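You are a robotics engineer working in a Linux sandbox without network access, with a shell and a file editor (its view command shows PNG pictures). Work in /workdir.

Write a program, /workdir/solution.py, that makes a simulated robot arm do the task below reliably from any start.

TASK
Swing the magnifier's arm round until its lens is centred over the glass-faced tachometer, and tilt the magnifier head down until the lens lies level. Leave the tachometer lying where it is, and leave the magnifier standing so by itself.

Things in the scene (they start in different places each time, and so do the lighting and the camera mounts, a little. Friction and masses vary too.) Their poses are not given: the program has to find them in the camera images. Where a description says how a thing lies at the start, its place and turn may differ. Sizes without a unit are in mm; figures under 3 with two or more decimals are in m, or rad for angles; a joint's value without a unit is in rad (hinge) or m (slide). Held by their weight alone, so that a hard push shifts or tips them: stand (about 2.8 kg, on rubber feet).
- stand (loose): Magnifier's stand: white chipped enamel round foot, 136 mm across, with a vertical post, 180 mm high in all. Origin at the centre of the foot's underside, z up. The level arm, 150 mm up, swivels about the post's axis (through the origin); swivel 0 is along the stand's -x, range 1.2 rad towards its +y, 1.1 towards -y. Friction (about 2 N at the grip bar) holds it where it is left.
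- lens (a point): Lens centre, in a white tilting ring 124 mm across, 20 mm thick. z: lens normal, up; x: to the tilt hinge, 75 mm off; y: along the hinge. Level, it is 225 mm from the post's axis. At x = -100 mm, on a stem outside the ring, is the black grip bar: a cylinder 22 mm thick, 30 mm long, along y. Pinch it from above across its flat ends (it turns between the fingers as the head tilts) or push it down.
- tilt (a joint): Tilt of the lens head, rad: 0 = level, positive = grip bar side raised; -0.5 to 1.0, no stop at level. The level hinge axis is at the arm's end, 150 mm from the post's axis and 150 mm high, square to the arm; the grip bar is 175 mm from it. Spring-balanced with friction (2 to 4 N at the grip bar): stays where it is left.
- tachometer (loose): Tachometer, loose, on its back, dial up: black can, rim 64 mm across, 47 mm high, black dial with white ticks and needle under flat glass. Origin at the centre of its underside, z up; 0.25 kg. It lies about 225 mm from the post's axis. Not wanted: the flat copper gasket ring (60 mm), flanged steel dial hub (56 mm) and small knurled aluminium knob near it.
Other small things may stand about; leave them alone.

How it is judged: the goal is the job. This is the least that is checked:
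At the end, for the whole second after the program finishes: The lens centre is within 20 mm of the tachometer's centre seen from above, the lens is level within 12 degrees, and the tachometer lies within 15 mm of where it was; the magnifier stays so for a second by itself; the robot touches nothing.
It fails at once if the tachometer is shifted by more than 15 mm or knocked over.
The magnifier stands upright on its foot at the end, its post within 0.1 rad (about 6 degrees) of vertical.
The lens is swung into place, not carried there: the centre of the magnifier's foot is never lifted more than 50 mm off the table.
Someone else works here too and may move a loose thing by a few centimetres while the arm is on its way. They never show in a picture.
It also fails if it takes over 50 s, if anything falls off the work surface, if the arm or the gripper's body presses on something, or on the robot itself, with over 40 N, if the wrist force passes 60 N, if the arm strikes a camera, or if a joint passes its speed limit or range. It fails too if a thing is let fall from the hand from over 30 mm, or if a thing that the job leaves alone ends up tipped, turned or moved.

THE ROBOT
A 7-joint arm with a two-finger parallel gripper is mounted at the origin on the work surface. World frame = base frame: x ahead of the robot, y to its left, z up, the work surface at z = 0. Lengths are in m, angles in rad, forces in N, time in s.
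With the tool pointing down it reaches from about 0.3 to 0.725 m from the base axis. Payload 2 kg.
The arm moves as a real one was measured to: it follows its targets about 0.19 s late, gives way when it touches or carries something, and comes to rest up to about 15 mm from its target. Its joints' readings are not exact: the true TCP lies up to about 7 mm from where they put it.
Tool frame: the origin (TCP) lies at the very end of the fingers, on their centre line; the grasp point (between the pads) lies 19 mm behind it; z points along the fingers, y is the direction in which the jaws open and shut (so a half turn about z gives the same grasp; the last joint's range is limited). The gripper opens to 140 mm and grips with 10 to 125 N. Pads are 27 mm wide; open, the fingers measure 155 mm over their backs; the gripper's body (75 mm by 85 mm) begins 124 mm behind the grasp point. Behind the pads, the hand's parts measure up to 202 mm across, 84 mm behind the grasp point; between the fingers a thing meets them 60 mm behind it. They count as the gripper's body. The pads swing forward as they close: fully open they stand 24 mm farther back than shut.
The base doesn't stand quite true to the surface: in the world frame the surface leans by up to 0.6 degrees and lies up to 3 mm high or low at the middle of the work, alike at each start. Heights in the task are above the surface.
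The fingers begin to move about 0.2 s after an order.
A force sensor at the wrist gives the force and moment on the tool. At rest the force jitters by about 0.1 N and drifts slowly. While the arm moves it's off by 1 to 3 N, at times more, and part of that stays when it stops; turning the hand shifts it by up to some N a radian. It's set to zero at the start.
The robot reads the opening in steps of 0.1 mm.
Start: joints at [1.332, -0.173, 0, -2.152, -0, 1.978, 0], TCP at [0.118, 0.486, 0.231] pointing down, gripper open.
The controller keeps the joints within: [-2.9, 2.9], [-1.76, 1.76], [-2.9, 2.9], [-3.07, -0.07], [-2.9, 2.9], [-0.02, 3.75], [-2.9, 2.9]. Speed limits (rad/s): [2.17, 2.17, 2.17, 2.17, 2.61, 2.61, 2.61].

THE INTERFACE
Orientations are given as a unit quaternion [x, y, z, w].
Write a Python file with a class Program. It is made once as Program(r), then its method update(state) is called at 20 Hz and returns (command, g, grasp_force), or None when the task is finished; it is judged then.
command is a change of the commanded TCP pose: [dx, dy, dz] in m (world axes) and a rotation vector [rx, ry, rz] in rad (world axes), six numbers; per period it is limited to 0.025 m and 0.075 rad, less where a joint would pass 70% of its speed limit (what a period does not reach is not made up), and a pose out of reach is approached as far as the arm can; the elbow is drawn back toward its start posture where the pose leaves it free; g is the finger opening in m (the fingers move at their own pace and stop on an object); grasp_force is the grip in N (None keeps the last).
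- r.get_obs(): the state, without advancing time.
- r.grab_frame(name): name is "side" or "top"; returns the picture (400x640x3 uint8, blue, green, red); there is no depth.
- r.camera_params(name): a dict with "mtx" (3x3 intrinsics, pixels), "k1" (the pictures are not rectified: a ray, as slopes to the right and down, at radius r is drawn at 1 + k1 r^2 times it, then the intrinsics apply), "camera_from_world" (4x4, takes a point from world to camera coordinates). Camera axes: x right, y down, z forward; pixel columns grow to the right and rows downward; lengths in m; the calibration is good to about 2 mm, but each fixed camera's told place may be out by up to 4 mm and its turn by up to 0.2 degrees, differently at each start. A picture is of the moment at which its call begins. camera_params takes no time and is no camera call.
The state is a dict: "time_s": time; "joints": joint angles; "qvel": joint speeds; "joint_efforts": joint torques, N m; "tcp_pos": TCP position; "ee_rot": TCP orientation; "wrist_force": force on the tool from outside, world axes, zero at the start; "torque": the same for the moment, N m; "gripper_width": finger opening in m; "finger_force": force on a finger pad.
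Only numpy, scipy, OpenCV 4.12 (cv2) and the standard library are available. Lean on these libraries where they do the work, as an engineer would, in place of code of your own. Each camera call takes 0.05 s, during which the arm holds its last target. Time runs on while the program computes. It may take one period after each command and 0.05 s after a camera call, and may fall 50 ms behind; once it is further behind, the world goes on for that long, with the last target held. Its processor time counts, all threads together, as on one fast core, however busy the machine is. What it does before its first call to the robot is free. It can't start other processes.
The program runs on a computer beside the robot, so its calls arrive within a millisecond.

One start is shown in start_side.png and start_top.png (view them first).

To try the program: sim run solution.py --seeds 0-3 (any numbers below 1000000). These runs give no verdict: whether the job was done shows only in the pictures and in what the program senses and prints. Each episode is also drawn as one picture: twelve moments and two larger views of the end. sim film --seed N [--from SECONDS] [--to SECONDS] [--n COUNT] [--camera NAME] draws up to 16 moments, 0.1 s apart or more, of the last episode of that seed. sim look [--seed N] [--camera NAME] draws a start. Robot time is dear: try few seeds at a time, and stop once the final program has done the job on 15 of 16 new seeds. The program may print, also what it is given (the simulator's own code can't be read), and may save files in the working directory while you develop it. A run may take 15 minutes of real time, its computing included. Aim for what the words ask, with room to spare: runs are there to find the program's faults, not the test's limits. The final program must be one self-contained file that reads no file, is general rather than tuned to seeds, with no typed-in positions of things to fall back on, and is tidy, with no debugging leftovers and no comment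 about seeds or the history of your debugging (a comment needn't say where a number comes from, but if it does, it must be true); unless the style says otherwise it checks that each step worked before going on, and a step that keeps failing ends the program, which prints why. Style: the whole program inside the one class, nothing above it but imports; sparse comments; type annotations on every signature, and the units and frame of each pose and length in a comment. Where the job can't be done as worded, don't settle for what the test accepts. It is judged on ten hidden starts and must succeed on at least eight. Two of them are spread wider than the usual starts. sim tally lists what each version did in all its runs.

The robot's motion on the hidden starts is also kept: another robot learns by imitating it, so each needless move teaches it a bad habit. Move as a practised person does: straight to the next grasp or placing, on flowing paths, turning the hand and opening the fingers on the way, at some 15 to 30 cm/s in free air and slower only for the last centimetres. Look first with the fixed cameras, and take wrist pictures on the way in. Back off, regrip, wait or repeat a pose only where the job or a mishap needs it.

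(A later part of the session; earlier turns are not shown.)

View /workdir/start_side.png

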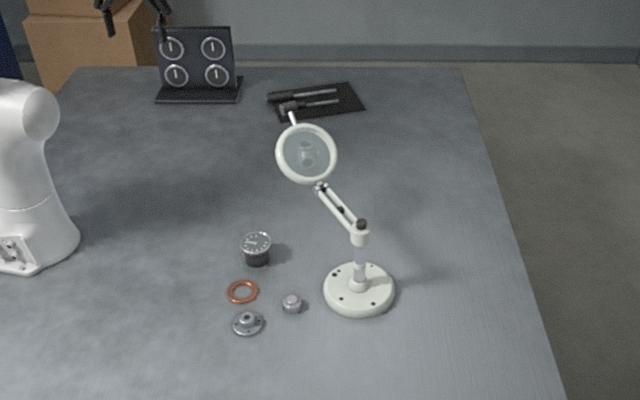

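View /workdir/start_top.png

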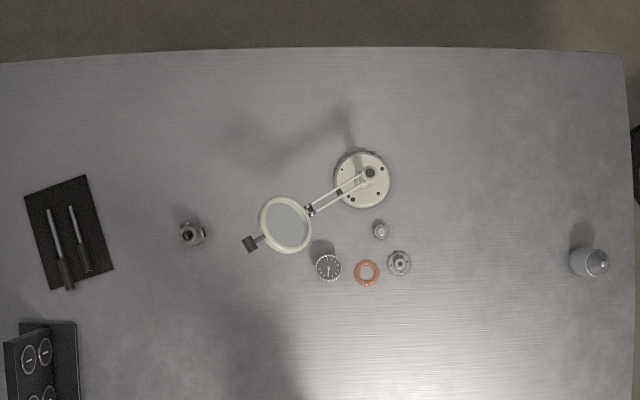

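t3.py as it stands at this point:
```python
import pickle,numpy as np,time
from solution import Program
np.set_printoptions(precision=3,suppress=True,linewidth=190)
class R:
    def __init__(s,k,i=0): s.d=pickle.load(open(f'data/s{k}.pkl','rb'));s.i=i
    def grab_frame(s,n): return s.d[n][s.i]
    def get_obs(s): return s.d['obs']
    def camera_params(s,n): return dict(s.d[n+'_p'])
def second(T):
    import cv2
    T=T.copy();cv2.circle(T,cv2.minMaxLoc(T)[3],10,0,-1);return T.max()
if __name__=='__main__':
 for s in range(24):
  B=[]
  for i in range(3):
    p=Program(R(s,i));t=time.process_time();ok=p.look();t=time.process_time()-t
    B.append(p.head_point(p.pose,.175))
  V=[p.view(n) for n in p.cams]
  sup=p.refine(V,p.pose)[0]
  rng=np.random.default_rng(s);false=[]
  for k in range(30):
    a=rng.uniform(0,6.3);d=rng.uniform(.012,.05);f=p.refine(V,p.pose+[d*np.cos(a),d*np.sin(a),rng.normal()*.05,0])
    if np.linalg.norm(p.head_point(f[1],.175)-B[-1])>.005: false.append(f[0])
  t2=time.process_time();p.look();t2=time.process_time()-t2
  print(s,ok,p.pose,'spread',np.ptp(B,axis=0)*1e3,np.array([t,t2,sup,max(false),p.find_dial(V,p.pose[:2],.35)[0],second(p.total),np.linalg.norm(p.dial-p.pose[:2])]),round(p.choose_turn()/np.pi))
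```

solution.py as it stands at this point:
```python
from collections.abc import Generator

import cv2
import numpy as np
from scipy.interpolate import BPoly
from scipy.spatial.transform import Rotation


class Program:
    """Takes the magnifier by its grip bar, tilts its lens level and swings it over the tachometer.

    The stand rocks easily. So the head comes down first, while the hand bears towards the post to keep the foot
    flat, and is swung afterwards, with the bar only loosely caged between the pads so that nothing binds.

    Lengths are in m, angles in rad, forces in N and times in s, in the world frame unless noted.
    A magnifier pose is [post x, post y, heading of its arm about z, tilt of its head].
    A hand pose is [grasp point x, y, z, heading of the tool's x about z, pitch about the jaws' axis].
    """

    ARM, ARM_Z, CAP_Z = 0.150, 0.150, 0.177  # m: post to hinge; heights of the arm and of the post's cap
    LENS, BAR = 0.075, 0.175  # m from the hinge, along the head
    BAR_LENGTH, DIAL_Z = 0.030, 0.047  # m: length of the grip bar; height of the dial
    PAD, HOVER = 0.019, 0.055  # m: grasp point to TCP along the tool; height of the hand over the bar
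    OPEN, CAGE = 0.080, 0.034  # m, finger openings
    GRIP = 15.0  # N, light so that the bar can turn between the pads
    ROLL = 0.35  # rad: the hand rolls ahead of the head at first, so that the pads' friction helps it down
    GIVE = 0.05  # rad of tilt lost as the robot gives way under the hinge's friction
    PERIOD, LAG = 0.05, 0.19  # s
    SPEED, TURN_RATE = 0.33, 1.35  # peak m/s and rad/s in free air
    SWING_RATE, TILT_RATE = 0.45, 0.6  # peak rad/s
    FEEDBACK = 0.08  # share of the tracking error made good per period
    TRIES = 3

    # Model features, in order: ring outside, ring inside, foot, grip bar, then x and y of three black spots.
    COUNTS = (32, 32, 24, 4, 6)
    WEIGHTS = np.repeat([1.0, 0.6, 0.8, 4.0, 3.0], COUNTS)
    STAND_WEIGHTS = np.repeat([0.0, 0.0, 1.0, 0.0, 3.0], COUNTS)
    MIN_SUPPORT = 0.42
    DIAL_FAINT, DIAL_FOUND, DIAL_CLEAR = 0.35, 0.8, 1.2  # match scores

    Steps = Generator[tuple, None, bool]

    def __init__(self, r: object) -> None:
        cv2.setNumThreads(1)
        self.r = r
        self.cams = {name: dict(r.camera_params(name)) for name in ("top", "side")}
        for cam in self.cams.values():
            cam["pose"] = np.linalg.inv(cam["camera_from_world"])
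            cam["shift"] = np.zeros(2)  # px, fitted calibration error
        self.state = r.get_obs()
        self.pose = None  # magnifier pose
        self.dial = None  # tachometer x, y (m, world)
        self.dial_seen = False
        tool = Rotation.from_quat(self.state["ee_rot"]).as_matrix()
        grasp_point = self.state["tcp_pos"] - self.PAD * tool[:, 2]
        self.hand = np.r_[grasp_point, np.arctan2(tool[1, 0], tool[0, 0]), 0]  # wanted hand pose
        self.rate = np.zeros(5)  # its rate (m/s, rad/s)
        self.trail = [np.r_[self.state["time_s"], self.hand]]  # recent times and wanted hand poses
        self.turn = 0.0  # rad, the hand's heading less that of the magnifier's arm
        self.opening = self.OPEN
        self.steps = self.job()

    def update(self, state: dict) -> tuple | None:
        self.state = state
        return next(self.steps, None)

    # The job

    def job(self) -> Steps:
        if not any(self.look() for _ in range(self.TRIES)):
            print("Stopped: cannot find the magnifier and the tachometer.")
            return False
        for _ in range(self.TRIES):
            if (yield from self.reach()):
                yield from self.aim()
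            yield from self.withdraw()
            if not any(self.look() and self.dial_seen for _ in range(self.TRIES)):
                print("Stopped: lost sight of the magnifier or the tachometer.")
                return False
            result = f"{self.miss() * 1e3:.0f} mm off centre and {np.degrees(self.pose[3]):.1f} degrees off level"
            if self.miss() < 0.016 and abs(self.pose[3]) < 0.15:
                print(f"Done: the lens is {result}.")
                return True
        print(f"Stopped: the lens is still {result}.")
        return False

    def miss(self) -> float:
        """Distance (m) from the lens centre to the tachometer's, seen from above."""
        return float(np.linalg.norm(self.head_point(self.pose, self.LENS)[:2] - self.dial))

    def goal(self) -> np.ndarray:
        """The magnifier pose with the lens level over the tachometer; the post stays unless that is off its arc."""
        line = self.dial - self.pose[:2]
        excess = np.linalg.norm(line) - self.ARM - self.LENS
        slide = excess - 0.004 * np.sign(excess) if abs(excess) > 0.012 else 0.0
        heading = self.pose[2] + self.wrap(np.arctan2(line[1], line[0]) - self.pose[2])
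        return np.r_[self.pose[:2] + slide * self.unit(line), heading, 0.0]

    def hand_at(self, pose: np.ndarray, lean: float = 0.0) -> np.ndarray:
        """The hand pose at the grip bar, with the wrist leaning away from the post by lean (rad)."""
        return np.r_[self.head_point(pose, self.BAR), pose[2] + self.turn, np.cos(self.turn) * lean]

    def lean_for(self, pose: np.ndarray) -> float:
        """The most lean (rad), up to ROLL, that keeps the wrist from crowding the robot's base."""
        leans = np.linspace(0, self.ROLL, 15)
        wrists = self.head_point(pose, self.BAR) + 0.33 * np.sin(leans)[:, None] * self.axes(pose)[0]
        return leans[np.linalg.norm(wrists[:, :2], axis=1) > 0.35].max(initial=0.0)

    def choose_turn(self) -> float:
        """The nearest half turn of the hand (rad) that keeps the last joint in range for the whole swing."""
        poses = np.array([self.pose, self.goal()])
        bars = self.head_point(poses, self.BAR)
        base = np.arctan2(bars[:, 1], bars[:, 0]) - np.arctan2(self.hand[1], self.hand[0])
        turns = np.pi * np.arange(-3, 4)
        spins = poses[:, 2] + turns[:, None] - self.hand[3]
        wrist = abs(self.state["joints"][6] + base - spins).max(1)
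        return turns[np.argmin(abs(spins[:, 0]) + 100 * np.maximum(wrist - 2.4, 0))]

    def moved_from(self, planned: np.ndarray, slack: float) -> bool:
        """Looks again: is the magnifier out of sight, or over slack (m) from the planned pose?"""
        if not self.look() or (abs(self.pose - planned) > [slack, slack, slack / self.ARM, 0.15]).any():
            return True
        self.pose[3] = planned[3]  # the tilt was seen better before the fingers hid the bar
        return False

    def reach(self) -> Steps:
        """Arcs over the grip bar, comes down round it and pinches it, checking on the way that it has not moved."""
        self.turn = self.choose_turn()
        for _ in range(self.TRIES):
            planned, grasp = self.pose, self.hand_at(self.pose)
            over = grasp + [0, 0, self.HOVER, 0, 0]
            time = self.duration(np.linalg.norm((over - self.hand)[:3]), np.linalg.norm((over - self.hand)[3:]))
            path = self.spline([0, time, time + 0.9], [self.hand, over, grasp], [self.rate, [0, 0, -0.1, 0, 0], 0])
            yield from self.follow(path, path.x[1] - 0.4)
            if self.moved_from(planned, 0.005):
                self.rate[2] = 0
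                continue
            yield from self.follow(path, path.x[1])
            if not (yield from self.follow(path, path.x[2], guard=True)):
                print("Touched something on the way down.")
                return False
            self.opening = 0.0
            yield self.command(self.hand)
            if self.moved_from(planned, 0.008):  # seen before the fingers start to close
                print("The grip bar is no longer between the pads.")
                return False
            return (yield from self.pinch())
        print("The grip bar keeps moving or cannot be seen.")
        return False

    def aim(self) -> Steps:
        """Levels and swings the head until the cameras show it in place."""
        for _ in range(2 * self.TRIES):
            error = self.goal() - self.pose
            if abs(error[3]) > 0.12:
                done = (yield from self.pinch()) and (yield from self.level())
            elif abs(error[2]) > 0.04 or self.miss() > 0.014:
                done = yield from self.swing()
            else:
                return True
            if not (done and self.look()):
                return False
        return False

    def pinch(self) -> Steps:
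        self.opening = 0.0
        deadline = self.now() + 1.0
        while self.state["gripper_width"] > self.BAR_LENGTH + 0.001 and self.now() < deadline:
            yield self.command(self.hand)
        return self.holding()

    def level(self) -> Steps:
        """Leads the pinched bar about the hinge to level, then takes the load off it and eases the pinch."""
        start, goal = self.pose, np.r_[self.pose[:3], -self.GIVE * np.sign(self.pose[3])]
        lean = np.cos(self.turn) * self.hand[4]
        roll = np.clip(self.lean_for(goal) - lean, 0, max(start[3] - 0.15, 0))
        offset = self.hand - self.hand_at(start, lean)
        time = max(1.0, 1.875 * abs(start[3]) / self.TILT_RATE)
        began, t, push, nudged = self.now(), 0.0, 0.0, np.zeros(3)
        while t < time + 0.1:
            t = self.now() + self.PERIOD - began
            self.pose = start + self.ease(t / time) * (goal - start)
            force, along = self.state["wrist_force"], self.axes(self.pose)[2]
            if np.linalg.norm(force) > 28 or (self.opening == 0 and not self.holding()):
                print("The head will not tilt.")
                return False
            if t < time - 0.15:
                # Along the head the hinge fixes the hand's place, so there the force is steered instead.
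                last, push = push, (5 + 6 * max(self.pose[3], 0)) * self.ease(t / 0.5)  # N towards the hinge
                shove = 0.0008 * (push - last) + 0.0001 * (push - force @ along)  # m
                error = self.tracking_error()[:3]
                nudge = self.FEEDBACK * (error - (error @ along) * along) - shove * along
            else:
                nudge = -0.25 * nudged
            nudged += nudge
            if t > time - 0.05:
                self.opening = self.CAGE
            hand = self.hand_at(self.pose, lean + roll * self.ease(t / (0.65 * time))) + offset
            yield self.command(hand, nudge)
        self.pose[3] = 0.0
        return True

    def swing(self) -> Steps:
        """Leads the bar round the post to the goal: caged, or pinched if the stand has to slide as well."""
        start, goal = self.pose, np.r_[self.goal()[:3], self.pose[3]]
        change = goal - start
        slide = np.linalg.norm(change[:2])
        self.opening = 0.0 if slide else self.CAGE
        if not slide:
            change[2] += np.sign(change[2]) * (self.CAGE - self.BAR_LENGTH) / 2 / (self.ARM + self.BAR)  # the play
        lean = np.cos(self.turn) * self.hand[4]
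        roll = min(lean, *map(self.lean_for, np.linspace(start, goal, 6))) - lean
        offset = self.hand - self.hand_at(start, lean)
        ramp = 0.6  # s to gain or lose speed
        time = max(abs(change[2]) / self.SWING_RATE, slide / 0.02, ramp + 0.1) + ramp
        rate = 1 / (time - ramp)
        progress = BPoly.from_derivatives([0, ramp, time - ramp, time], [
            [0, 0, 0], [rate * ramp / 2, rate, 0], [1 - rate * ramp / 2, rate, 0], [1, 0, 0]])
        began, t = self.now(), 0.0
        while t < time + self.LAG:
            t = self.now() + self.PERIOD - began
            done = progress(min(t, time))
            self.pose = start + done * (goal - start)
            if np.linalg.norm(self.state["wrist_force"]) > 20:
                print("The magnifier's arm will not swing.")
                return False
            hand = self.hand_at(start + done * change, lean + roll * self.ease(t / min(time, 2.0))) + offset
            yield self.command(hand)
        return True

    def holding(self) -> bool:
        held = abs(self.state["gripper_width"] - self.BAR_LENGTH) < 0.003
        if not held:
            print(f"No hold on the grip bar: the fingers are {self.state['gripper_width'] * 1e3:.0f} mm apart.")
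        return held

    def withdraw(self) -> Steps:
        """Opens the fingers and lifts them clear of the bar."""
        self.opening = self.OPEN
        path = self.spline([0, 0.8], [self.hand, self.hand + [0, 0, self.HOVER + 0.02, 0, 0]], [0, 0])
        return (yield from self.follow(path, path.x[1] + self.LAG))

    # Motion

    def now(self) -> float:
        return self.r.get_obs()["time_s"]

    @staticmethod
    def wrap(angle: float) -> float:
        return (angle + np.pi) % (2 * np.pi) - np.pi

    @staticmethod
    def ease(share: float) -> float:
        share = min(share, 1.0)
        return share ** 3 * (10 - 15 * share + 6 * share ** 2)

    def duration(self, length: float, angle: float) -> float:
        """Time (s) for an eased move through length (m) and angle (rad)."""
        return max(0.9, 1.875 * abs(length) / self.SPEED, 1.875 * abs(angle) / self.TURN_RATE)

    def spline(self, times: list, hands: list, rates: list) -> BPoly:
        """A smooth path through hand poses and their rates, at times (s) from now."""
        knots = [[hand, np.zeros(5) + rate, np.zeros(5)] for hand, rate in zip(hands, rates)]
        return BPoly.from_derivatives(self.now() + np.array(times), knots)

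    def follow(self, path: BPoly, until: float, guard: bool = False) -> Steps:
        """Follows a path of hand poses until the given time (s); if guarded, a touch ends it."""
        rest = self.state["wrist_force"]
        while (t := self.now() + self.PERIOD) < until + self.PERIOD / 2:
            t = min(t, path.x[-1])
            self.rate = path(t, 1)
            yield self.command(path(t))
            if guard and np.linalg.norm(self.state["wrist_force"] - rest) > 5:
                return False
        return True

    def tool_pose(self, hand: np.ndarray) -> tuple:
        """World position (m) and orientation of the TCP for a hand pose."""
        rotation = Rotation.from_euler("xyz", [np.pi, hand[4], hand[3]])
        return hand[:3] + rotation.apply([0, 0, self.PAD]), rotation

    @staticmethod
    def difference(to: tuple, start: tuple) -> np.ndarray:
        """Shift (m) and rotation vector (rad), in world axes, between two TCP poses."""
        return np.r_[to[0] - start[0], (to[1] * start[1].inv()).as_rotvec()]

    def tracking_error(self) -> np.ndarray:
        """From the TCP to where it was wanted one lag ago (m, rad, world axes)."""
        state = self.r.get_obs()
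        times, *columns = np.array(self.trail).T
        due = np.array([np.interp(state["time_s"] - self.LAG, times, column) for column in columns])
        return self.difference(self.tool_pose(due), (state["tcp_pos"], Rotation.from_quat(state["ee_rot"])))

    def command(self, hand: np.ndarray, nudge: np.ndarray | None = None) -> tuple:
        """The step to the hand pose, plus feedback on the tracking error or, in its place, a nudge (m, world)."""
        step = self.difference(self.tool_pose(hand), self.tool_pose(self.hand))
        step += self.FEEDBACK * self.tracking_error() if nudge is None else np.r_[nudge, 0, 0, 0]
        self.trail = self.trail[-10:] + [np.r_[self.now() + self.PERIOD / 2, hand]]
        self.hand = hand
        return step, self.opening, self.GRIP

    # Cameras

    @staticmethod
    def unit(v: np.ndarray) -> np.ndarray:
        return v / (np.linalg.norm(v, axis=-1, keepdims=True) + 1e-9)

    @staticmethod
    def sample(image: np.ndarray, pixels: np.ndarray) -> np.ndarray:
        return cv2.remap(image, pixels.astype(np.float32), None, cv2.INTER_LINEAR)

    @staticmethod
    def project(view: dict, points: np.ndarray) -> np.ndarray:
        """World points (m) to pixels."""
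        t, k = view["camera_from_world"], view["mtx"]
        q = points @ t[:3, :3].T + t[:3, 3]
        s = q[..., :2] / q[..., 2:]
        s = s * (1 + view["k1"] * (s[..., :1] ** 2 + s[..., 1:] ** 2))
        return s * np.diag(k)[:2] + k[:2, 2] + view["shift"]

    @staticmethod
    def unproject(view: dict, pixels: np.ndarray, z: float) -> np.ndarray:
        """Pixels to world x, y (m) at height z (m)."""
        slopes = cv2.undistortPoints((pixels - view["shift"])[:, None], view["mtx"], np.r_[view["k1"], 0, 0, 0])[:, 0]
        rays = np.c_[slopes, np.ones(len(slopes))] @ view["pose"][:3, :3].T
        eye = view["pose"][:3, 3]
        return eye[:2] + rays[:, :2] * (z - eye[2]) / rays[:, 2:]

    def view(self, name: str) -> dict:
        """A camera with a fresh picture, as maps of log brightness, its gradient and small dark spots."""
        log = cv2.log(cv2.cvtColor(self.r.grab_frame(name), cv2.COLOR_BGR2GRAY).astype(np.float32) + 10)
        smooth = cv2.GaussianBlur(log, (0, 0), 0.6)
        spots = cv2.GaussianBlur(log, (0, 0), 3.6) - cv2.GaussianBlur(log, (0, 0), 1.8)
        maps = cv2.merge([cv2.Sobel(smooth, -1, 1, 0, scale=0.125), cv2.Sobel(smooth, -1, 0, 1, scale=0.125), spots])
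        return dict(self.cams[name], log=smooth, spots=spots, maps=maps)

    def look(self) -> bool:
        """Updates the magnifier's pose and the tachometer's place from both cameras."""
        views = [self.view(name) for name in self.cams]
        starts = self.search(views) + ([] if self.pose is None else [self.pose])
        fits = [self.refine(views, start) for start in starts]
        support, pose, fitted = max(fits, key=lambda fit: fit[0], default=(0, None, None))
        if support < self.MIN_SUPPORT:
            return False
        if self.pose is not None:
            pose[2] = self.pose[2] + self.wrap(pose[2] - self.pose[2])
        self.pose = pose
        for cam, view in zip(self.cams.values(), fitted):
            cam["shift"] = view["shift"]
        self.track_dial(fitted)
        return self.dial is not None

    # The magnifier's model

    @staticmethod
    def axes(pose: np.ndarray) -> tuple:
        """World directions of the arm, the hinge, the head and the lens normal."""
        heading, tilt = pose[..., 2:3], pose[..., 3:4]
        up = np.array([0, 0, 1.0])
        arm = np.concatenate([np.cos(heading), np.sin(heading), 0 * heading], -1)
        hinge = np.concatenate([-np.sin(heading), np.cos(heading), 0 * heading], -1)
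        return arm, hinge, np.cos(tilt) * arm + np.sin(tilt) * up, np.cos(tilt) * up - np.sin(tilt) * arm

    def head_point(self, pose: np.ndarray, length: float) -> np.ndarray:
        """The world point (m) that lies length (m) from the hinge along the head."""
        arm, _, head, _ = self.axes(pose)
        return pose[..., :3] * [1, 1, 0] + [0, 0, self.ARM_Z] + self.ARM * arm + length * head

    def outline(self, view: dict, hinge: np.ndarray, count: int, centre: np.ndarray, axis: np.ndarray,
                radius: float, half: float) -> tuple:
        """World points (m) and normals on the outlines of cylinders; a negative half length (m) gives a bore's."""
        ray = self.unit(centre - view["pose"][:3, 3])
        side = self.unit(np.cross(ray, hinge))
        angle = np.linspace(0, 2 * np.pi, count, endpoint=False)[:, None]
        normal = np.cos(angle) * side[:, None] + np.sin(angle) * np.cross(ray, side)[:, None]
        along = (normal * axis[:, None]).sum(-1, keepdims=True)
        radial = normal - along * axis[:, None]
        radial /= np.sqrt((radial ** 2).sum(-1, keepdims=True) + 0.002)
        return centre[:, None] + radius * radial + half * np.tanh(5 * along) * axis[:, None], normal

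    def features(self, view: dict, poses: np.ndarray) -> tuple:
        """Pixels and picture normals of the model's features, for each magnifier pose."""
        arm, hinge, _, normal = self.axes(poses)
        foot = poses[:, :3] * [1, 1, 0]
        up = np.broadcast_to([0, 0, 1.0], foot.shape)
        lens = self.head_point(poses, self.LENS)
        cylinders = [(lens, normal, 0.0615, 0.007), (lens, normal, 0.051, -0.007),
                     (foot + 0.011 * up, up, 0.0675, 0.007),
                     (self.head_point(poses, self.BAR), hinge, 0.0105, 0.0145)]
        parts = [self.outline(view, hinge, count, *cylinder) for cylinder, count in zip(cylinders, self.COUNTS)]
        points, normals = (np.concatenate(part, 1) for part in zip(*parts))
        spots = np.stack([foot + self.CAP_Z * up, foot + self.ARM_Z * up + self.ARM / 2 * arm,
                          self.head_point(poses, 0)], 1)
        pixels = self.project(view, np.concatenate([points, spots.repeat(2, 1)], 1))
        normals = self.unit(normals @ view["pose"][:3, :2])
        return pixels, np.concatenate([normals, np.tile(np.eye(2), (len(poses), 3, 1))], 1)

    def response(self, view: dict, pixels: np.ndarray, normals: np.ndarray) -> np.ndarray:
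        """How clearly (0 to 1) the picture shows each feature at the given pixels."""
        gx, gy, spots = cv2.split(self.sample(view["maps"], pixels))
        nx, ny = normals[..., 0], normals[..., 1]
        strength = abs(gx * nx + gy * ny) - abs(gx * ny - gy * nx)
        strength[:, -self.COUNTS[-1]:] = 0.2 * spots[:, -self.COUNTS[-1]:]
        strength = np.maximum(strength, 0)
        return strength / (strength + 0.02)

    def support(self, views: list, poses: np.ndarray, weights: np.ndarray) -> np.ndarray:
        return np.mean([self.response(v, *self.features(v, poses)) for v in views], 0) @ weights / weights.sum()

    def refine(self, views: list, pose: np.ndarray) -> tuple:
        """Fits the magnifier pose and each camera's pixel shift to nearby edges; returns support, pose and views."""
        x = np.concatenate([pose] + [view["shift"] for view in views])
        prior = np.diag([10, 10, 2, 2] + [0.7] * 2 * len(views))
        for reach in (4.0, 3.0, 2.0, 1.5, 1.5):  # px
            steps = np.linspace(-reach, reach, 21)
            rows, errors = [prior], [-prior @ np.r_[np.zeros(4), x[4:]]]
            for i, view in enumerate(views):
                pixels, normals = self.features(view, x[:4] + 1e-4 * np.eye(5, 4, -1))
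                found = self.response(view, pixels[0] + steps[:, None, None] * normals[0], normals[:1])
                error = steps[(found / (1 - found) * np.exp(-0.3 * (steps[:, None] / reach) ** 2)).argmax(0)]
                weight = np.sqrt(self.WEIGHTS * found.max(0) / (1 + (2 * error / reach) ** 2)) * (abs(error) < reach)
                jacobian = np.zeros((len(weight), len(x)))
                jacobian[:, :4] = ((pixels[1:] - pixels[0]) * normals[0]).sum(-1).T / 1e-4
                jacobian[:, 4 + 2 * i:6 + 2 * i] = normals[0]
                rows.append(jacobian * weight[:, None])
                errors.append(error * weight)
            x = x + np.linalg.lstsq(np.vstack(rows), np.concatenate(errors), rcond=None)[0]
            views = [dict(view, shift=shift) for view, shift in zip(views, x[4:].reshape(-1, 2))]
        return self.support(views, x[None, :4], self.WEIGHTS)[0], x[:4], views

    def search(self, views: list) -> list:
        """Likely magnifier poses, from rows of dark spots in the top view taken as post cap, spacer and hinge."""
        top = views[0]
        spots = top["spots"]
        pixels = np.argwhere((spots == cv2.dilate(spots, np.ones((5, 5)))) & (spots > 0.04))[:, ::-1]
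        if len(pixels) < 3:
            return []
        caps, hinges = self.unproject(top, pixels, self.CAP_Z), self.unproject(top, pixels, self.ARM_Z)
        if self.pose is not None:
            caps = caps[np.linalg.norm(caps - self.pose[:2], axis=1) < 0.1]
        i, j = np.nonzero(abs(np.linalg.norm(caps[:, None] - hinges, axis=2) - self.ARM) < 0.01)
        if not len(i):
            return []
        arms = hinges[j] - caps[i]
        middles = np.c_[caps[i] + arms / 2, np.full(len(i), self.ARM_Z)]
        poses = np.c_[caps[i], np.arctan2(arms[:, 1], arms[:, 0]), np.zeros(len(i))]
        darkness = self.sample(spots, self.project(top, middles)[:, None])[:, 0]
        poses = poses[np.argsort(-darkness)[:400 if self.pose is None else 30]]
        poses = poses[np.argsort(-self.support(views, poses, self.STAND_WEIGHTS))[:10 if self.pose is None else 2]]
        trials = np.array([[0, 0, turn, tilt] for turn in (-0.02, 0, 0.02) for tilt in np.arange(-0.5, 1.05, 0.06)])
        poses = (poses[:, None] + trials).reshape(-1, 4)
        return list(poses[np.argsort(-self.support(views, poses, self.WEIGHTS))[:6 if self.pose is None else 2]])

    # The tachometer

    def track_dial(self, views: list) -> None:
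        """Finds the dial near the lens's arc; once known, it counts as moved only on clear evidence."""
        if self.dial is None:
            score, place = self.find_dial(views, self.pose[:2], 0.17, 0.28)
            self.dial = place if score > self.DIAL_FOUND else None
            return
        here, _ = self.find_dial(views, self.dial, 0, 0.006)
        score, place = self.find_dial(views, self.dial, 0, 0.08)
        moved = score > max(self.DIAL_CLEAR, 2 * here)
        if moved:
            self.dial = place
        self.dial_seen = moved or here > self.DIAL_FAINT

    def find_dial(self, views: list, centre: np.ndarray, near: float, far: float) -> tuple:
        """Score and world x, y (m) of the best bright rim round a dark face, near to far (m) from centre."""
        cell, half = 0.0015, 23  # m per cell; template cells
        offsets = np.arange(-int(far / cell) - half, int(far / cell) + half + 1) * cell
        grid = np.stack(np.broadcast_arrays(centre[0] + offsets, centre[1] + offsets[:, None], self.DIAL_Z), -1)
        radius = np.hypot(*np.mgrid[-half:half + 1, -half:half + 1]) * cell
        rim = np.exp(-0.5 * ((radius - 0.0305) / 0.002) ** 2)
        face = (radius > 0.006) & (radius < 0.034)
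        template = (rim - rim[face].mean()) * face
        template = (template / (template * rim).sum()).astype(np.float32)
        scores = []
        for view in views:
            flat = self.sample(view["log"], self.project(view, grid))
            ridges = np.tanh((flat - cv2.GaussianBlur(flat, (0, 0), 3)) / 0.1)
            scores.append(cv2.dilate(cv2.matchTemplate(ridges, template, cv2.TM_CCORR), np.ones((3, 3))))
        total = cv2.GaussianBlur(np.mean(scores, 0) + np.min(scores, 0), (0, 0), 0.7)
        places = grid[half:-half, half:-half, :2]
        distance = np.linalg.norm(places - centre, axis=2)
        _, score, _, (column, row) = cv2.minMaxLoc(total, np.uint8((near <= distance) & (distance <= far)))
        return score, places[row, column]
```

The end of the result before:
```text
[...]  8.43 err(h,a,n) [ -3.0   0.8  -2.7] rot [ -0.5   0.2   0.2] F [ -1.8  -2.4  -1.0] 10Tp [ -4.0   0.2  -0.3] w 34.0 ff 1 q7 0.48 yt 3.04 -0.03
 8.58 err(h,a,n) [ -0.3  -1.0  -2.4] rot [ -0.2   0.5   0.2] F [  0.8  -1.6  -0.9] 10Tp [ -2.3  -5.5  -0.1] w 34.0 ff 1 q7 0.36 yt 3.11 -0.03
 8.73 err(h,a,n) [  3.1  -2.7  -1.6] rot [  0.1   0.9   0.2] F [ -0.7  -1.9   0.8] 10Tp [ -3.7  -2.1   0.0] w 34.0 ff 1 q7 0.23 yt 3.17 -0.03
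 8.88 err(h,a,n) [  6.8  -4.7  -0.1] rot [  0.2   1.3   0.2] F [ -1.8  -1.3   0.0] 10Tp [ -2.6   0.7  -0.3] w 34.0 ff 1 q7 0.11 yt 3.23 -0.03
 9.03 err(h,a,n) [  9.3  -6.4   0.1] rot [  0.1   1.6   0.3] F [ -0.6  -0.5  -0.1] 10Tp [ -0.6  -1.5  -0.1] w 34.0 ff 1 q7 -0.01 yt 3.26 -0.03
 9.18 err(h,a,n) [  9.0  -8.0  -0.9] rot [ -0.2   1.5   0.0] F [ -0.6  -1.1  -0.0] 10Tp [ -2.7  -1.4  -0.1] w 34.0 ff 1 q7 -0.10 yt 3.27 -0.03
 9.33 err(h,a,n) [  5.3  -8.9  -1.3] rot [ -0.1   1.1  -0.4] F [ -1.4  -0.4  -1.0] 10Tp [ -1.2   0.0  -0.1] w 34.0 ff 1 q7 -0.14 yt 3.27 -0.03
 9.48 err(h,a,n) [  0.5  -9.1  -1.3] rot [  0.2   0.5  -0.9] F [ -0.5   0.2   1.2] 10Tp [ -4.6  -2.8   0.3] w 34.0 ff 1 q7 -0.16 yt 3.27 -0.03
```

```bash
cd /workdir; python3 - <<'E'
s=open('solution.py').read()
def rep(a,b):
    global s
    assert a in s,a
    s=s.replace(a,b)
rep("    STAND_WEIGHTS =","    FIT_WEIGHTS = np.repeat([1.0, 0.6, 0.8, 1.0, 1.0], COUNTS)  # the fingers often hide the bar\n    STAND_WEIGHTS =")
rep("np.sqrt(self.WEIGHTS * found.max(0) / (1 + (2 * error / reach) ** 2)) * (abs(error) < reach)","np.sqrt(self.FIT_WEIGHTS * found.max(0) * (abs(error) < reach) / (1 + (2 * error / reach) ** 2))")
rep("GIVE = 0.05","GIVE = 0.025")
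rep("0.35, 0.8, 1.2","0.3, 0.8, 1.2")
open('solution.py','w').write(s)
E
cat > t6.py <<'E'
from t3 import *
for w in([1,.6,.8,4,3],[1,.6,.8,1,1],[1,.6,.8,3,1],[1,.6,.8,2,.5]):
    Program.FIT_WEIGHTS=np.repeat(w,Program.COUNTS);T=[];S=[]
    for s in range(24):
        t=[]
        for i in range(3):
            p=Program(R(s,i));assert p.look();t.append(p.pose[3])
        T.append(t);S.append(p.support([p.view(n) for n in p.cams],p.pose[None],p.WEIGHTS)[0])
    print(w,np.ptp(T,axis=1).mean(),np.ptp(T,axis=1).max(),min(S),np.mean(T,1).round(2))
E
python3 t6.py
```

```text
[1, 0.6, 0.8, 4, 3] 0.01377997772488767 0.055954368811414024 0.5521627401771371 [0.66 0.8  0.76 0.52 0.52 0.75 0.51 0.67 0.57 0.79 0.58 0.63 0.77 0.78 0.63 0.59 0.64 0.62 0.74 0.72 0.63 0.58 0.47 0.6 ]
[1, 0.6, 0.8, 1, 1] 0.009578332346350143 0.030261337167318603 0.5596909266766734 [0.68 0.8  0.76 0.53 0.53 0.76 0.52 0.68 0.58 0.79 0.59 0.63 0.78 0.78 0.64 0.57 0.63 0.62 0.75 0.73 0.64 0.59 0.49 0.62]
[1, 0.6, 0.8, 3, 1] 0.01196508253055741 0.0387702190778938 0.5549821800914946 [0.68 0.79 0.77 0.53 0.53 0.77 0.53 0.68 0.59 0.8  0.59 0.63 0.77 0.78 0.64 0.59 0.65 0.62 0.74 0.73 0.64 0.59 0.47 0.61]
[1, 0.6, 0.8, 2, 0.5] 0.010549115611501042 0.046654318419328655 0.5504166221918289 [0.68 0.8  0.77 0.53 0.53 0.77 0.52 0.68 0.59 0.8  0.59 0.63 0.78 0.78 0.64 0.59 0.65 0.62 0.75 0.73 0.65 0.59 0.48 0.62]
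```

```bash
cd /workdir; python3 - <<'E'
s=open('solution.py').read()
def rep(a,b):
    global s
    assert a in s,a
    s=s.replace(a,b)
rep("    PERIOD, LAG","    CREEP = 0.003  # m per rad of swing by which the foot creeps after the hand when it turns with the arm\n    PERIOD, LAG")
rep("""        if not slide:
""","""        if not slide:
            change[:2] = -self.CREEP * abs(change[2]) * self.axes(goal)[0][:2]
""")
rep("The stand rocks easily.","The stand rocks and slips easily.")
open('solution.py','w').write(s)
E
cat solution.py; awk 'length>120' solution.py
```

```text
from collections.abc import Generator

import cv2
import numpy as np
from scipy.interpolate import BPoly
from scipy.spatial.transform import Rotation


class Program:
    """Takes the magnifier by its grip bar, tilts its lens level and swings it over the tachometer.

    The stand rocks and slips easily. So the head comes down first, while the hand bears towards the post to keep the foot
    flat, and is swung afterwards, with the bar only loosely caged between the pads so that nothing binds.

    Lengths are in m, angles in rad, forces in N and times in s, in the world frame unless noted.
    A magnifier pose is [post x, post y, heading of its arm about z, tilt of its head].
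    A hand pose is [grasp point x, y, z, heading of the tool's x about z, pitch about the jaws' axis].
    """

    ARM, ARM_Z, CAP_Z = 0.150, 0.150, 0.177  # m: post to hinge; heights of the arm and of the post's cap
    LENS, BAR = 0.075, 0.175  # m from the hinge, along the head
    BAR_LENGTH, DIAL_Z = 0.030, 0.047  # m: length of the grip bar; height of the dial
    PAD, HOVER = 0.019, 0.055  # m: grasp point to TCP along the tool; height of the hand over the bar
    OPEN, CAGE = 0.080, 0.034  # m, finger openings
    GRIP = 15.0  # N, light so that the bar can turn between the pads
    ROLL = 0.35  # rad: the hand rolls ahead of the head at first, so that the pads' friction helps it down
    GIVE = 0.025  # rad of tilt lost as the robot gives way under the hinge's friction
    CREEP = 0.003  # m per rad of swing by which the foot creeps after the hand when it turns with the arm
    PERIOD, LAG = 0.05, 0.19  # s
    SPEED, TURN_RATE = 0.33, 1.35  # peak m/s and rad/s in free air
    SWING_RATE, TILT_RATE = 0.45, 0.6  # peak rad/s
    FEEDBACK = 0.08  # share of the tracking error made good per period
    TRIES = 3

    # Model features, in order: ring outside, ring inside, foot, grip bar, then x and y of three black spots.
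    COUNTS = (32, 32, 24, 4, 6)
    WEIGHTS = np.repeat([1.0, 0.6, 0.8, 4.0, 3.0], COUNTS)
    FIT_WEIGHTS = np.repeat([1.0, 0.6, 0.8, 1.0, 1.0], COUNTS)  # the fingers often hide the bar
    STAND_WEIGHTS = np.repeat([0.0, 0.0, 1.0, 0.0, 3.0], COUNTS)
    MIN_SUPPORT = 0.42
    DIAL_FAINT, DIAL_FOUND, DIAL_CLEAR = 0.3, 0.8, 1.2  # match scores

    Steps = Generator[tuple, None, bool]

    def __init__(self, r: object) -> None:
        cv2.setNumThreads(1)
        self.r = r
        self.cams = {name: dict(r.camera_params(name)) for name in ("top", "side")}
        for cam in self.cams.values():
            cam["pose"] = np.linalg.inv(cam["camera_from_world"])
            cam["shift"] = np.zeros(2)  # px, fitted calibration error
        self.state = r.get_obs()
        self.pose = None  # magnifier pose
        self.dial = None  # tachometer x, y (m, world)
        self.dial_seen = False
        tool = Rotation.from_quat(self.state["ee_rot"]).as_matrix()
        grasp_point = self.state["tcp_pos"] - self.PAD * tool[:, 2]
        self.hand = np.r_[grasp_point, np.arctan2(tool[1, 0], tool[0, 0]), 0]  # wanted hand pose
        self.rate = np.zeros(5)  # its rate (m/s, rad/s)
        self.trail = [np.r_[self.state["time_s"], self.hand]]  # recent times and wanted hand poses
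        self.turn = 0.0  # rad, the hand's heading less that of the magnifier's arm
        self.opening = self.OPEN
        self.steps = self.job()

    def update(self, state: dict) -> tuple | None:
        self.state = state
        return next(self.steps, None)

    # The job

    def job(self) -> Steps:
        if not any(self.look() for _ in range(self.TRIES)):
            print("Stopped: cannot find the magnifier and the tachometer.")
            return False
        for _ in range(self.TRIES):
            if (yield from self.reach()):
                yield from self.aim()
            yield from self.withdraw()
            if not any(self.look() and self.dial_seen for _ in range(self.TRIES)):
                print("Stopped: lost sight of the magnifier or the tachometer.")
                return False
            result = f"{self.miss() * 1e3:.0f} mm off centre and {np.degrees(self.pose[3]):.1f} degrees off level"
            if self.miss() < 0.016 and abs(self.pose[3]) < 0.15:
                print(f"Done: the lens is {result}.")
                return True
        print(f"Stopped: the lens is still {result}.")
        return False

    def miss(self) -> float:
        """Distance (m) from the lens centre to the tachometer's, seen from above."""
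        return float(np.linalg.norm(self.head_point(self.pose, self.LENS)[:2] - self.dial))

    def goal(self) -> np.ndarray:
        """The magnifier pose with the lens level over the tachometer; the post stays unless that is off its arc."""
        line = self.dial - self.pose[:2]
        excess = np.linalg.norm(line) - self.ARM - self.LENS
        slide = excess - 0.004 * np.sign(excess) if abs(excess) > 0.012 else 0.0
        heading = self.pose[2] + self.wrap(np.arctan2(line[1], line[0]) - self.pose[2])
        return np.r_[self.pose[:2] + slide * self.unit(line), heading, 0.0]

    def hand_at(self, pose: np.ndarray, lean: float = 0.0) -> np.ndarray:
        """The hand pose at the grip bar, with the wrist leaning away from the post by lean (rad)."""
        return np.r_[self.head_point(pose, self.BAR), pose[2] + self.turn, np.cos(self.turn) * lean]

    def lean_for(self, pose: np.ndarray) -> float:
        """The most lean (rad), up to ROLL, that keeps the wrist from crowding the robot's base."""
        leans = np.linspace(0, self.ROLL, 15)
        wrists = self.head_point(pose, self.BAR) + 0.33 * np.sin(leans)[:, None] * self.axes(pose)[0]
        return leans[np.linalg.norm(wrists[:, :2], axis=1) > 0.35].max(initial=0.0)

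    def choose_turn(self) -> float:
        """The nearest half turn of the hand (rad) that keeps the last joint in range for the whole swing."""
        poses = np.array([self.pose, self.goal()])
        bars = self.head_point(poses, self.BAR)
        base = np.arctan2(bars[:, 1], bars[:, 0]) - np.arctan2(self.hand[1], self.hand[0])
        turns = np.pi * np.arange(-3, 4)
        spins = poses[:, 2] + turns[:, None] - self.hand[3]
        wrist = abs(self.state["joints"][6] + base - spins).max(1)
        return turns[np.argmin(abs(spins[:, 0]) + 100 * np.maximum(wrist - 2.4, 0))]

    def moved_from(self, planned: np.ndarray, slack: float) -> bool:
        """Looks again: is the magnifier out of sight, or over slack (m) from the planned pose?"""
        if not self.look() or (abs(self.pose - planned) > [slack, slack, slack / self.ARM, 0.15]).any():
            return True
        self.pose[3] = planned[3]  # the tilt was seen better before the fingers hid the bar
        return False

    def reach(self) -> Steps:
        """Arcs over the grip bar, comes down round it and pinches it, checking on the way that it has not moved."""
        self.turn = self.choose_turn()
        for _ in range(self.TRIES):
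            planned, grasp = self.pose, self.hand_at(self.pose)
            over = grasp + [0, 0, self.HOVER, 0, 0]
            time = self.duration(np.linalg.norm((over - self.hand)[:3]), np.linalg.norm((over - self.hand)[3:]))
            path = self.spline([0, time, time + 0.9], [self.hand, over, grasp], [self.rate, [0, 0, -0.1, 0, 0], 0])
            yield from self.follow(path, path.x[1] - 0.4)
            if self.moved_from(planned, 0.005):
                self.rate[2] = 0
                continue
            yield from self.follow(path, path.x[1])
            if not (yield from self.follow(path, path.x[2], guard=True)):
                print("Touched something on the way down.")
                return False
            self.opening = 0.0
            yield self.command(self.hand)
            if self.moved_from(planned, 0.008):  # seen before the fingers start to close
                print("The grip bar is no longer between the pads.")
                return False
            return (yield from self.pinch())
        print("The grip bar keeps moving or cannot be seen.")
        return False

    def aim(self) -> Steps:
        """Levels and swings the head until the cameras show it in place."""
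        for _ in range(2 * self.TRIES):
            error = self.goal() - self.pose
            if abs(error[3]) > 0.12:
                done = (yield from self.pinch()) and (yield from self.level())
            elif abs(error[2]) > 0.04 or self.miss() > 0.014:
                done = yield from self.swing()
            else:
                return True
            if not (done and self.look()):
                return False
        return False

    def pinch(self) -> Steps:
        self.opening = 0.0
        deadline = self.now() + 1.0
        while self.state["gripper_width"] > self.BAR_LENGTH + 0.001 and self.now() < deadline:
            yield self.command(self.hand)
        return self.holding()

    def level(self) -> Steps:
        """Leads the pinched bar about the hinge to level, then takes the load off it and eases the pinch."""
        start, goal = self.pose, np.r_[self.pose[:3], -self.GIVE * np.sign(self.pose[3])]
        lean = np.cos(self.turn) * self.hand[4]
        roll = np.clip(self.lean_for(goal) - lean, 0, max(start[3] - 0.15, 0))
        offset = self.hand - self.hand_at(start, lean)
        time = max(1.0, 1.875 * abs(start[3]) / self.TILT_RATE)
        began, t, push, nudged = self.now(), 0.0, 0.0, np.zeros(3)
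        while t < time + 0.1:
            t = self.now() + self.PERIOD - began
            self.pose = start + self.ease(t / time) * (goal - start)
            force, along = self.state["wrist_force"], self.axes(self.pose)[2]
            if np.linalg.norm(force) > 28 or (self.opening == 0 and not self.holding()):
                print("The head will not tilt.")
                return False
            if t < time - 0.15:
                # Along the head the hinge fixes the hand's place, so there the force is steered instead.
                last, push = push, (5 + 6 * max(self.pose[3], 0)) * self.ease(t / 0.5)  # N towards the hinge
                shove = 0.0008 * (push - last) + 0.0001 * (push - force @ along)  # m
                error = self.tracking_error()[:3]
                nudge = self.FEEDBACK * (error - (error @ along) * along) - shove * along
            else:
                nudge = -0.25 * nudged
            nudged += nudge
            if t > time - 0.05:
                self.opening = self.CAGE
            hand = self.hand_at(self.pose, lean + roll * self.ease(t / (0.65 * time))) + offset
            yield self.command(hand, nudge)
        self.pose[3] = 0.0
        return True

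    def swing(self) -> Steps:
        """Leads the bar round the post to the goal: caged, or pinched if the stand has to slide as well."""
        start, goal = self.pose, np.r_[self.goal()[:3], self.pose[3]]
        change = goal - start
        slide = np.linalg.norm(change[:2])
        self.opening = 0.0 if slide else self.CAGE
        if not slide:
            change[:2] = -self.CREEP * abs(change[2]) * self.axes(goal)[0][:2]
            change[2] += np.sign(change[2]) * (self.CAGE - self.BAR_LENGTH) / 2 / (self.ARM + self.BAR)  # the play
        lean = np.cos(self.turn) * self.hand[4]
        roll = min(lean, *map(self.lean_for, np.linspace(start, goal, 6))) - lean
        offset = self.hand - self.hand_at(start, lean)
        ramp = 0.6  # s to gain or lose speed
        time = max(abs(change[2]) / self.SWING_RATE, slide / 0.02, ramp + 0.1) + ramp
        rate = 1 / (time - ramp)
        progress = BPoly.from_derivatives([0, ramp, time - ramp, time], [
            [0, 0, 0], [rate * ramp / 2, rate, 0], [1 - rate * ramp / 2, rate, 0], [1, 0, 0]])
        began, t = self.now(), 0.0
        while t < time + self.LAG:
            t = self.now() + self.PERIOD - began
            done = progress(min(t, time))
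            self.pose = start + done * (goal - start)
            if np.linalg.norm(self.state["wrist_force"]) > 20:
                print("The magnifier's arm will not swing.")
                return False
            hand = self.hand_at(start + done * change, lean + roll * self.ease(t / min(time, 2.0))) + offset
            yield self.command(hand)
        return True

    def holding(self) -> bool:
        held = abs(self.state["gripper_width"] - self.BAR_LENGTH) < 0.003
        if not held:
            print(f"No hold on the grip bar: the fingers are {self.state['gripper_width'] * 1e3:.0f} mm apart.")
        return held

    def withdraw(self) -> Steps:
        """Opens the fingers and lifts them clear of the bar."""
        self.opening = self.OPEN
        path = self.spline([0, 0.8], [self.hand, self.hand + [0, 0, self.HOVER + 0.02, 0, 0]], [0, 0])
        return (yield from self.follow(path, path.x[1] + self.LAG))

    # Motion

    def now(self) -> float:
        return self.r.get_obs()["time_s"]

    @staticmethod
    def wrap(angle: float) -> float:
        return (angle + np.pi) % (2 * np.pi) - np.pi

    @staticmethod
    def ease(share: float) -> float:
        share = min(share, 1.0)
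        return share ** 3 * (10 - 15 * share + 6 * share ** 2)

    def duration(self, length: float, angle: float) -> float:
        """Time (s) for an eased move through length (m) and angle (rad)."""
        return max(0.9, 1.875 * abs(length) / self.SPEED, 1.875 * abs(angle) / self.TURN_RATE)

    def spline(self, times: list, hands: list, rates: list) -> BPoly:
        """A smooth path through hand poses and their rates, at times (s) from now."""
        knots = [[hand, np.zeros(5) + rate, np.zeros(5)] for hand, rate in zip(hands, rates)]
        return BPoly.from_derivatives(self.now() + np.array(times), knots)

    def follow(self, path: BPoly, until: float, guard: bool = False) -> Steps:
        """Follows a path of hand poses until the given time (s); if guarded, a touch ends it."""
        rest = self.state["wrist_force"]
        while (t := self.now() + self.PERIOD) < until + self.PERIOD / 2:
            t = min(t, path.x[-1])
            self.rate = path(t, 1)
            yield self.command(path(t))
            if guard and np.linalg.norm(self.state["wrist_force"] - rest) > 5:
                return False
        return True

    def tool_pose(self, hand: np.ndarray) -> tuple:
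        """World position (m) and orientation of the TCP for a hand pose."""
        rotation = Rotation.from_euler("xyz", [np.pi, hand[4], hand[3]])
        return hand[:3] + rotation.apply([0, 0, self.PAD]), rotation

    @staticmethod
    def difference(to: tuple, start: tuple) -> np.ndarray:
        """Shift (m) and rotation vector (rad), in world axes, between two TCP poses."""
        return np.r_[to[0] - start[0], (to[1] * start[1].inv()).as_rotvec()]

    def tracking_error(self) -> np.ndarray:
        """From the TCP to where it was wanted one lag ago (m, rad, world axes)."""
        state = self.r.get_obs()
        times, *columns = np.array(self.trail).T
        due = np.array([np.interp(state["time_s"] - self.LAG, times, column) for column in columns])
        return self.difference(self.tool_pose(due), (state["tcp_pos"], Rotation.from_quat(state["ee_rot"])))

    def command(self, hand: np.ndarray, nudge: np.ndarray | None = None) -> tuple:
        """The step to the hand pose, plus feedback on the tracking error or, in its place, a nudge (m, world)."""
        step = self.difference(self.tool_pose(hand), self.tool_pose(self.hand))
        step += self.FEEDBACK * self.tracking_error() if nudge is None else np.r_[nudge, 0, 0, 0]
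        self.trail = self.trail[-10:] + [np.r_[self.now() + self.PERIOD / 2, hand]]
        self.hand = hand
        return step, self.opening, self.GRIP

    # Cameras

    @staticmethod
    def unit(v: np.ndarray) -> np.ndarray:
        return v / (np.linalg.norm(v, axis=-1, keepdims=True) + 1e-9)

    @staticmethod
    def sample(image: np.ndarray, pixels: np.ndarray) -> np.ndarray:
        return cv2.remap(image, pixels.astype(np.float32), None, cv2.INTER_LINEAR)

    @staticmethod
    def project(view: dict, points: np.ndarray) -> np.ndarray:
        """World points (m) to pixels."""
        t, k = view["camera_from_world"], view["mtx"]
        q = points @ t[:3, :3].T + t[:3, 3]
        s = q[..., :2] / q[..., 2:]
        s = s * (1 + view["k1"] * (s[..., :1] ** 2 + s[..., 1:] ** 2))
        return s * np.diag(k)[:2] + k[:2, 2] + view["shift"]

    @staticmethod
    def unproject(view: dict, pixels: np.ndarray, z: float) -> np.ndarray:
        """Pixels to world x, y (m) at height z (m)."""
        slopes = cv2.undistortPoints((pixels - view["shift"])[:, None], view["mtx"], np.r_[view["k1"], 0, 0, 0])[:, 0]
        rays = np.c_[slopes, np.ones(len(slopes))] @ view["pose"][:3, :3].T
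        eye = view["pose"][:3, 3]
        return eye[:2] + rays[:, :2] * (z - eye[2]) / rays[:, 2:]

    def view(self, name: str) -> dict:
        """A camera with a fresh picture, as maps of log brightness, its gradient and small dark spots."""
        log = cv2.log(cv2.cvtColor(self.r.grab_frame(name), cv2.COLOR_BGR2GRAY).astype(np.float32) + 10)
        smooth = cv2.GaussianBlur(log, (0, 0), 0.6)
        spots = cv2.GaussianBlur(log, (0, 0), 3.6) - cv2.GaussianBlur(log, (0, 0), 1.8)
        maps = cv2.merge([cv2.Sobel(smooth, -1, 1, 0, scale=0.125), cv2.Sobel(smooth, -1, 0, 1, scale=0.125), spots])
        return dict(self.cams[name], log=smooth, spots=spots, maps=maps)

    def look(self) -> bool:
        """Updates the magnifier's pose and the tachometer's place from both cameras."""
        views = [self.view(name) for name in self.cams]
        starts = self.search(views) + ([] if self.pose is None else [self.pose])
        fits = [self.refine(views, start) for start in starts]
        support, pose, fitted = max(fits, key=lambda fit: fit[0], default=(0, None, None))
        if support < self.MIN_SUPPORT:
            return False
        if self.pose is not None:
            pose[2] = self.pose[2] + self.wrap(pose[2] - self.pose[2])
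        self.pose = pose
        for cam, view in zip(self.cams.values(), fitted):
            cam["shift"] = view["shift"]
        self.track_dial(fitted)
        return self.dial is not None

    # The magnifier's model

    @staticmethod
    def axes(pose: np.ndarray) -> tuple:
        """World directions of the arm, the hinge, the head and the lens normal."""
        heading, tilt = pose[..., 2:3], pose[..., 3:4]
        up = np.array([0, 0, 1.0])
        arm = np.concatenate([np.cos(heading), np.sin(heading), 0 * heading], -1)
        hinge = np.concatenate([-np.sin(heading), np.cos(heading), 0 * heading], -1)
        return arm, hinge, np.cos(tilt) * arm + np.sin(tilt) * up, np.cos(tilt) * up - np.sin(tilt) * arm

    def head_point(self, pose: np.ndarray, length: float) -> np.ndarray:
        """The world point (m) that lies length (m) from the hinge along the head."""
        arm, _, head, _ = self.axes(pose)
        return pose[..., :3] * [1, 1, 0] + [0, 0, self.ARM_Z] + self.ARM * arm + length * head

    def outline(self, view: dict, hinge: np.ndarray, count: int, centre: np.ndarray, axis: np.ndarray,
                radius: float, half: float) -> tuple:
        """World points (m) and normals on the outlines of cylinders; a negative half length (m) gives a bore's."""
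        ray = self.unit(centre - view["pose"][:3, 3])
        side = self.unit(np.cross(ray, hinge))
        angle = np.linspace(0, 2 * np.pi, count, endpoint=False)[:, None]
        normal = np.cos(angle) * side[:, None] + np.sin(angle) * np.cross(ray, side)[:, None]
        along = (normal * axis[:, None]).sum(-1, keepdims=True)
        radial = normal - along * axis[:, None]
        radial /= np.sqrt((radial ** 2).sum(-1, keepdims=True) + 0.002)
        return centre[:, None] + radius * radial + half * np.tanh(5 * along) * axis[:, None], normal

    def features(self, view: dict, poses: np.ndarray) -> tuple:
        """Pixels and picture normals of the model's features, for each magnifier pose."""
        arm, hinge, _, normal = self.axes(poses)
        foot = poses[:, :3] * [1, 1, 0]
        up = np.broadcast_to([0, 0, 1.0], foot.shape)
        lens = self.head_point(poses, self.LENS)
        cylinders = [(lens, normal, 0.0615, 0.007), (lens, normal, 0.051, -0.007),
                     (foot + 0.011 * up, up, 0.0675, 0.007),
                     (self.head_point(poses, self.BAR), hinge, 0.0105, 0.0145)]
        parts = [self.outline(view, hinge, count, *cylinder) for cylinder, count in zip(cylinders, self.COUNTS)]
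        points, normals = (np.concatenate(part, 1) for part in zip(*parts))
        spots = np.stack([foot + self.CAP_Z * up, foot + self.ARM_Z * up + self.ARM / 2 * arm,
                          self.head_point(poses, 0)], 1)
        pixels = self.project(view, np.concatenate([points, spots.repeat(2, 1)], 1))
        normals = self.unit(normals @ view["pose"][:3, :2])
        return pixels, np.concatenate([normals, np.tile(np.eye(2), (len(poses), 3, 1))], 1)

    def response(self, view: dict, pixels: np.ndarray, normals: np.ndarray) -> np.ndarray:
        """How clearly (0 to 1) the picture shows each feature at the given pixels."""
        gx, gy, spots = cv2.split(self.sample(view["maps"], pixels))
        nx, ny = normals[..., 0], normals[..., 1]
        strength = abs(gx * nx + gy * ny) - abs(gx * ny - gy * nx)
        strength[:, -self.COUNTS[-1]:] = 0.2 * spots[:, -self.COUNTS[-1]:]
        strength = np.maximum(strength, 0)
        return strength / (strength + 0.02)

    def support(self, views: list, poses: np.ndarray, weights: np.ndarray) -> np.ndarray:
        return np.mean([self.response(v, *self.features(v, poses)) for v in views], 0) @ weights / weights.sum()

    def refine(self, views: list, pose: np.ndarray) -> tuple:
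        """Fits the magnifier pose and each camera's pixel shift to nearby edges; returns support, pose and views."""
        x = np.concatenate([pose] + [view["shift"] for view in views])
        prior = np.diag([10, 10, 2, 2] + [0.7] * 2 * len(views))
        for reach in (4.0, 3.0, 2.0, 1.5, 1.5):  # px
            steps = np.linspace(-reach, reach, 21)
            rows, errors = [prior], [-prior @ np.r_[np.zeros(4), x[4:]]]
            for i, view in enumerate(views):
                pixels, normals = self.features(view, x[:4] + 1e-4 * np.eye(5, 4, -1))
                found = self.response(view, pixels[0] + steps[:, None, None] * normals[0], normals[:1])
                error = steps[(found / (1 - found) * np.exp(-0.3 * (steps[:, None] / reach) ** 2)).argmax(0)]
                weight = np.sqrt(self.FIT_WEIGHTS * found.max(0) * (abs(error) < reach) / (1 + (2 * error / reach) ** 2))
                jacobian = np.zeros((len(weight), len(x)))
                jacobian[:, :4] = ((pixels[1:] - pixels[0]) * normals[0]).sum(-1).T / 1e-4
                jacobian[:, 4 + 2 * i:6 + 2 * i] = normals[0]
                rows.append(jacobian * weight[:, None])
                errors.append(error * weight)
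            x = x + np.linalg.lstsq(np.vstack(rows), np.concatenate(errors), rcond=None)[0]
            views = [dict(view, shift=shift) for view, shift in zip(views, x[4:].reshape(-1, 2))]
        return self.support(views, x[None, :4], self.WEIGHTS)[0], x[:4], views

    def search(self, views: list) -> list:
        """Likely magnifier poses, from rows of dark spots in the top view taken as post cap, spacer and hinge."""
        top = views[0]
        spots = top["spots"]
        pixels = np.argwhere((spots == cv2.dilate(spots, np.ones((5, 5)))) & (spots > 0.04))[:, ::-1]
        if len(pixels) < 3:
            return []
        caps, hinges = self.unproject(top, pixels, self.CAP_Z), self.unproject(top, pixels, self.ARM_Z)
        if self.pose is not None:
            caps = caps[np.linalg.norm(caps - self.pose[:2], axis=1) < 0.1]
        i, j = np.nonzero(abs(np.linalg.norm(caps[:, None] - hinges, axis=2) - self.ARM) < 0.01)
        if not len(i):
            return []
        arms = hinges[j] - caps[i]
        middles = np.c_[caps[i] + arms / 2, np.full(len(i), self.ARM_Z)]
        poses = np.c_[caps[i], np.arctan2(arms[:, 1], arms[:, 0]), np.zeros(len(i))]
        darkness = self.sample(spots, self.project(top, middles)[:, None])[:, 0]
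        poses = poses[np.argsort(-darkness)[:400 if self.pose is None else 30]]
        poses = poses[np.argsort(-self.support(views, poses, self.STAND_WEIGHTS))[:10 if self.pose is None else 2]]
        trials = np.array([[0, 0, turn, tilt] for turn in (-0.02, 0, 0.02) for tilt in np.arange(-0.5, 1.05, 0.06)])
        poses = (poses[:, None] + trials).reshape(-1, 4)
        return list(poses[np.argsort(-self.support(views, poses, self.WEIGHTS))[:6 if self.pose is None else 2]])

    # The tachometer

    def track_dial(self, views: list) -> None:
        """Finds the dial near the lens's arc; once known, it counts as moved only on clear evidence."""
        if self.dial is None:
            score, place = self.find_dial(views, self.pose[:2], 0.17, 0.28)
            self.dial = place if score > self.DIAL_FOUND else None
            return
        here, _ = self.find_dial(views, self.dial, 0, 0.006)
        score, place = self.find_dial(views, self.dial, 0, 0.08)
        moved = score > max(self.DIAL_CLEAR, 2 * here)
        if moved:
            self.dial = place
        self.dial_seen = moved or here > self.DIAL_FAINT

    def find_dial(self, views: list, centre: np.ndarray, near: float, far: float) -> tuple:
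        """Score and world x, y (m) of the best bright rim round a dark face, near to far (m) from centre."""
        cell, half = 0.0015, 23  # m per cell; template cells
        offsets = np.arange(-int(far / cell) - half, int(far / cell) + half + 1) * cell
        grid = np.stack(np.broadcast_arrays(centre[0] + offsets, centre[1] + offsets[:, None], self.DIAL_Z), -1)
        radius = np.hypot(*np.mgrid[-half:half + 1, -half:half + 1]) * cell
        rim = np.exp(-0.5 * ((radius - 0.0305) / 0.002) ** 2)
        face = (radius > 0.006) & (radius < 0.034)
        template = (rim - rim[face].mean()) * face
        template = (template / (template * rim).sum()).astype(np.float32)
        scores = []
        for view in views:
            flat = self.sample(view["log"], self.project(view, grid))
            ridges = np.tanh((flat - cv2.GaussianBlur(flat, (0, 0), 3)) / 0.1)
            scores.append(cv2.dilate(cv2.matchTemplate(ridges, template, cv2.TM_CCORR), np.ones((3, 3))))
        total = cv2.GaussianBlur(np.mean(scores, 0) + np.min(scores, 0), (0, 0), 0.7)
        places = grid[half:-half, half:-half, :2]
        distance = np.linalg.norm(places - centre, axis=2)
        _, score, _, (column, row) = cv2.minMaxLoc(total, np.uint8((near <= distance) & (distance <= far)))
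        return score, places[row, column]
    The stand rocks and slips easily. So the head comes down first, while the hand bears towards the post to keep the foot
                weight = np.sqrt(self.FIT_WEIGHTS * found.max(0) * (abs(error) < reach) / (1 + (2 * error / reach) ** 2))
```

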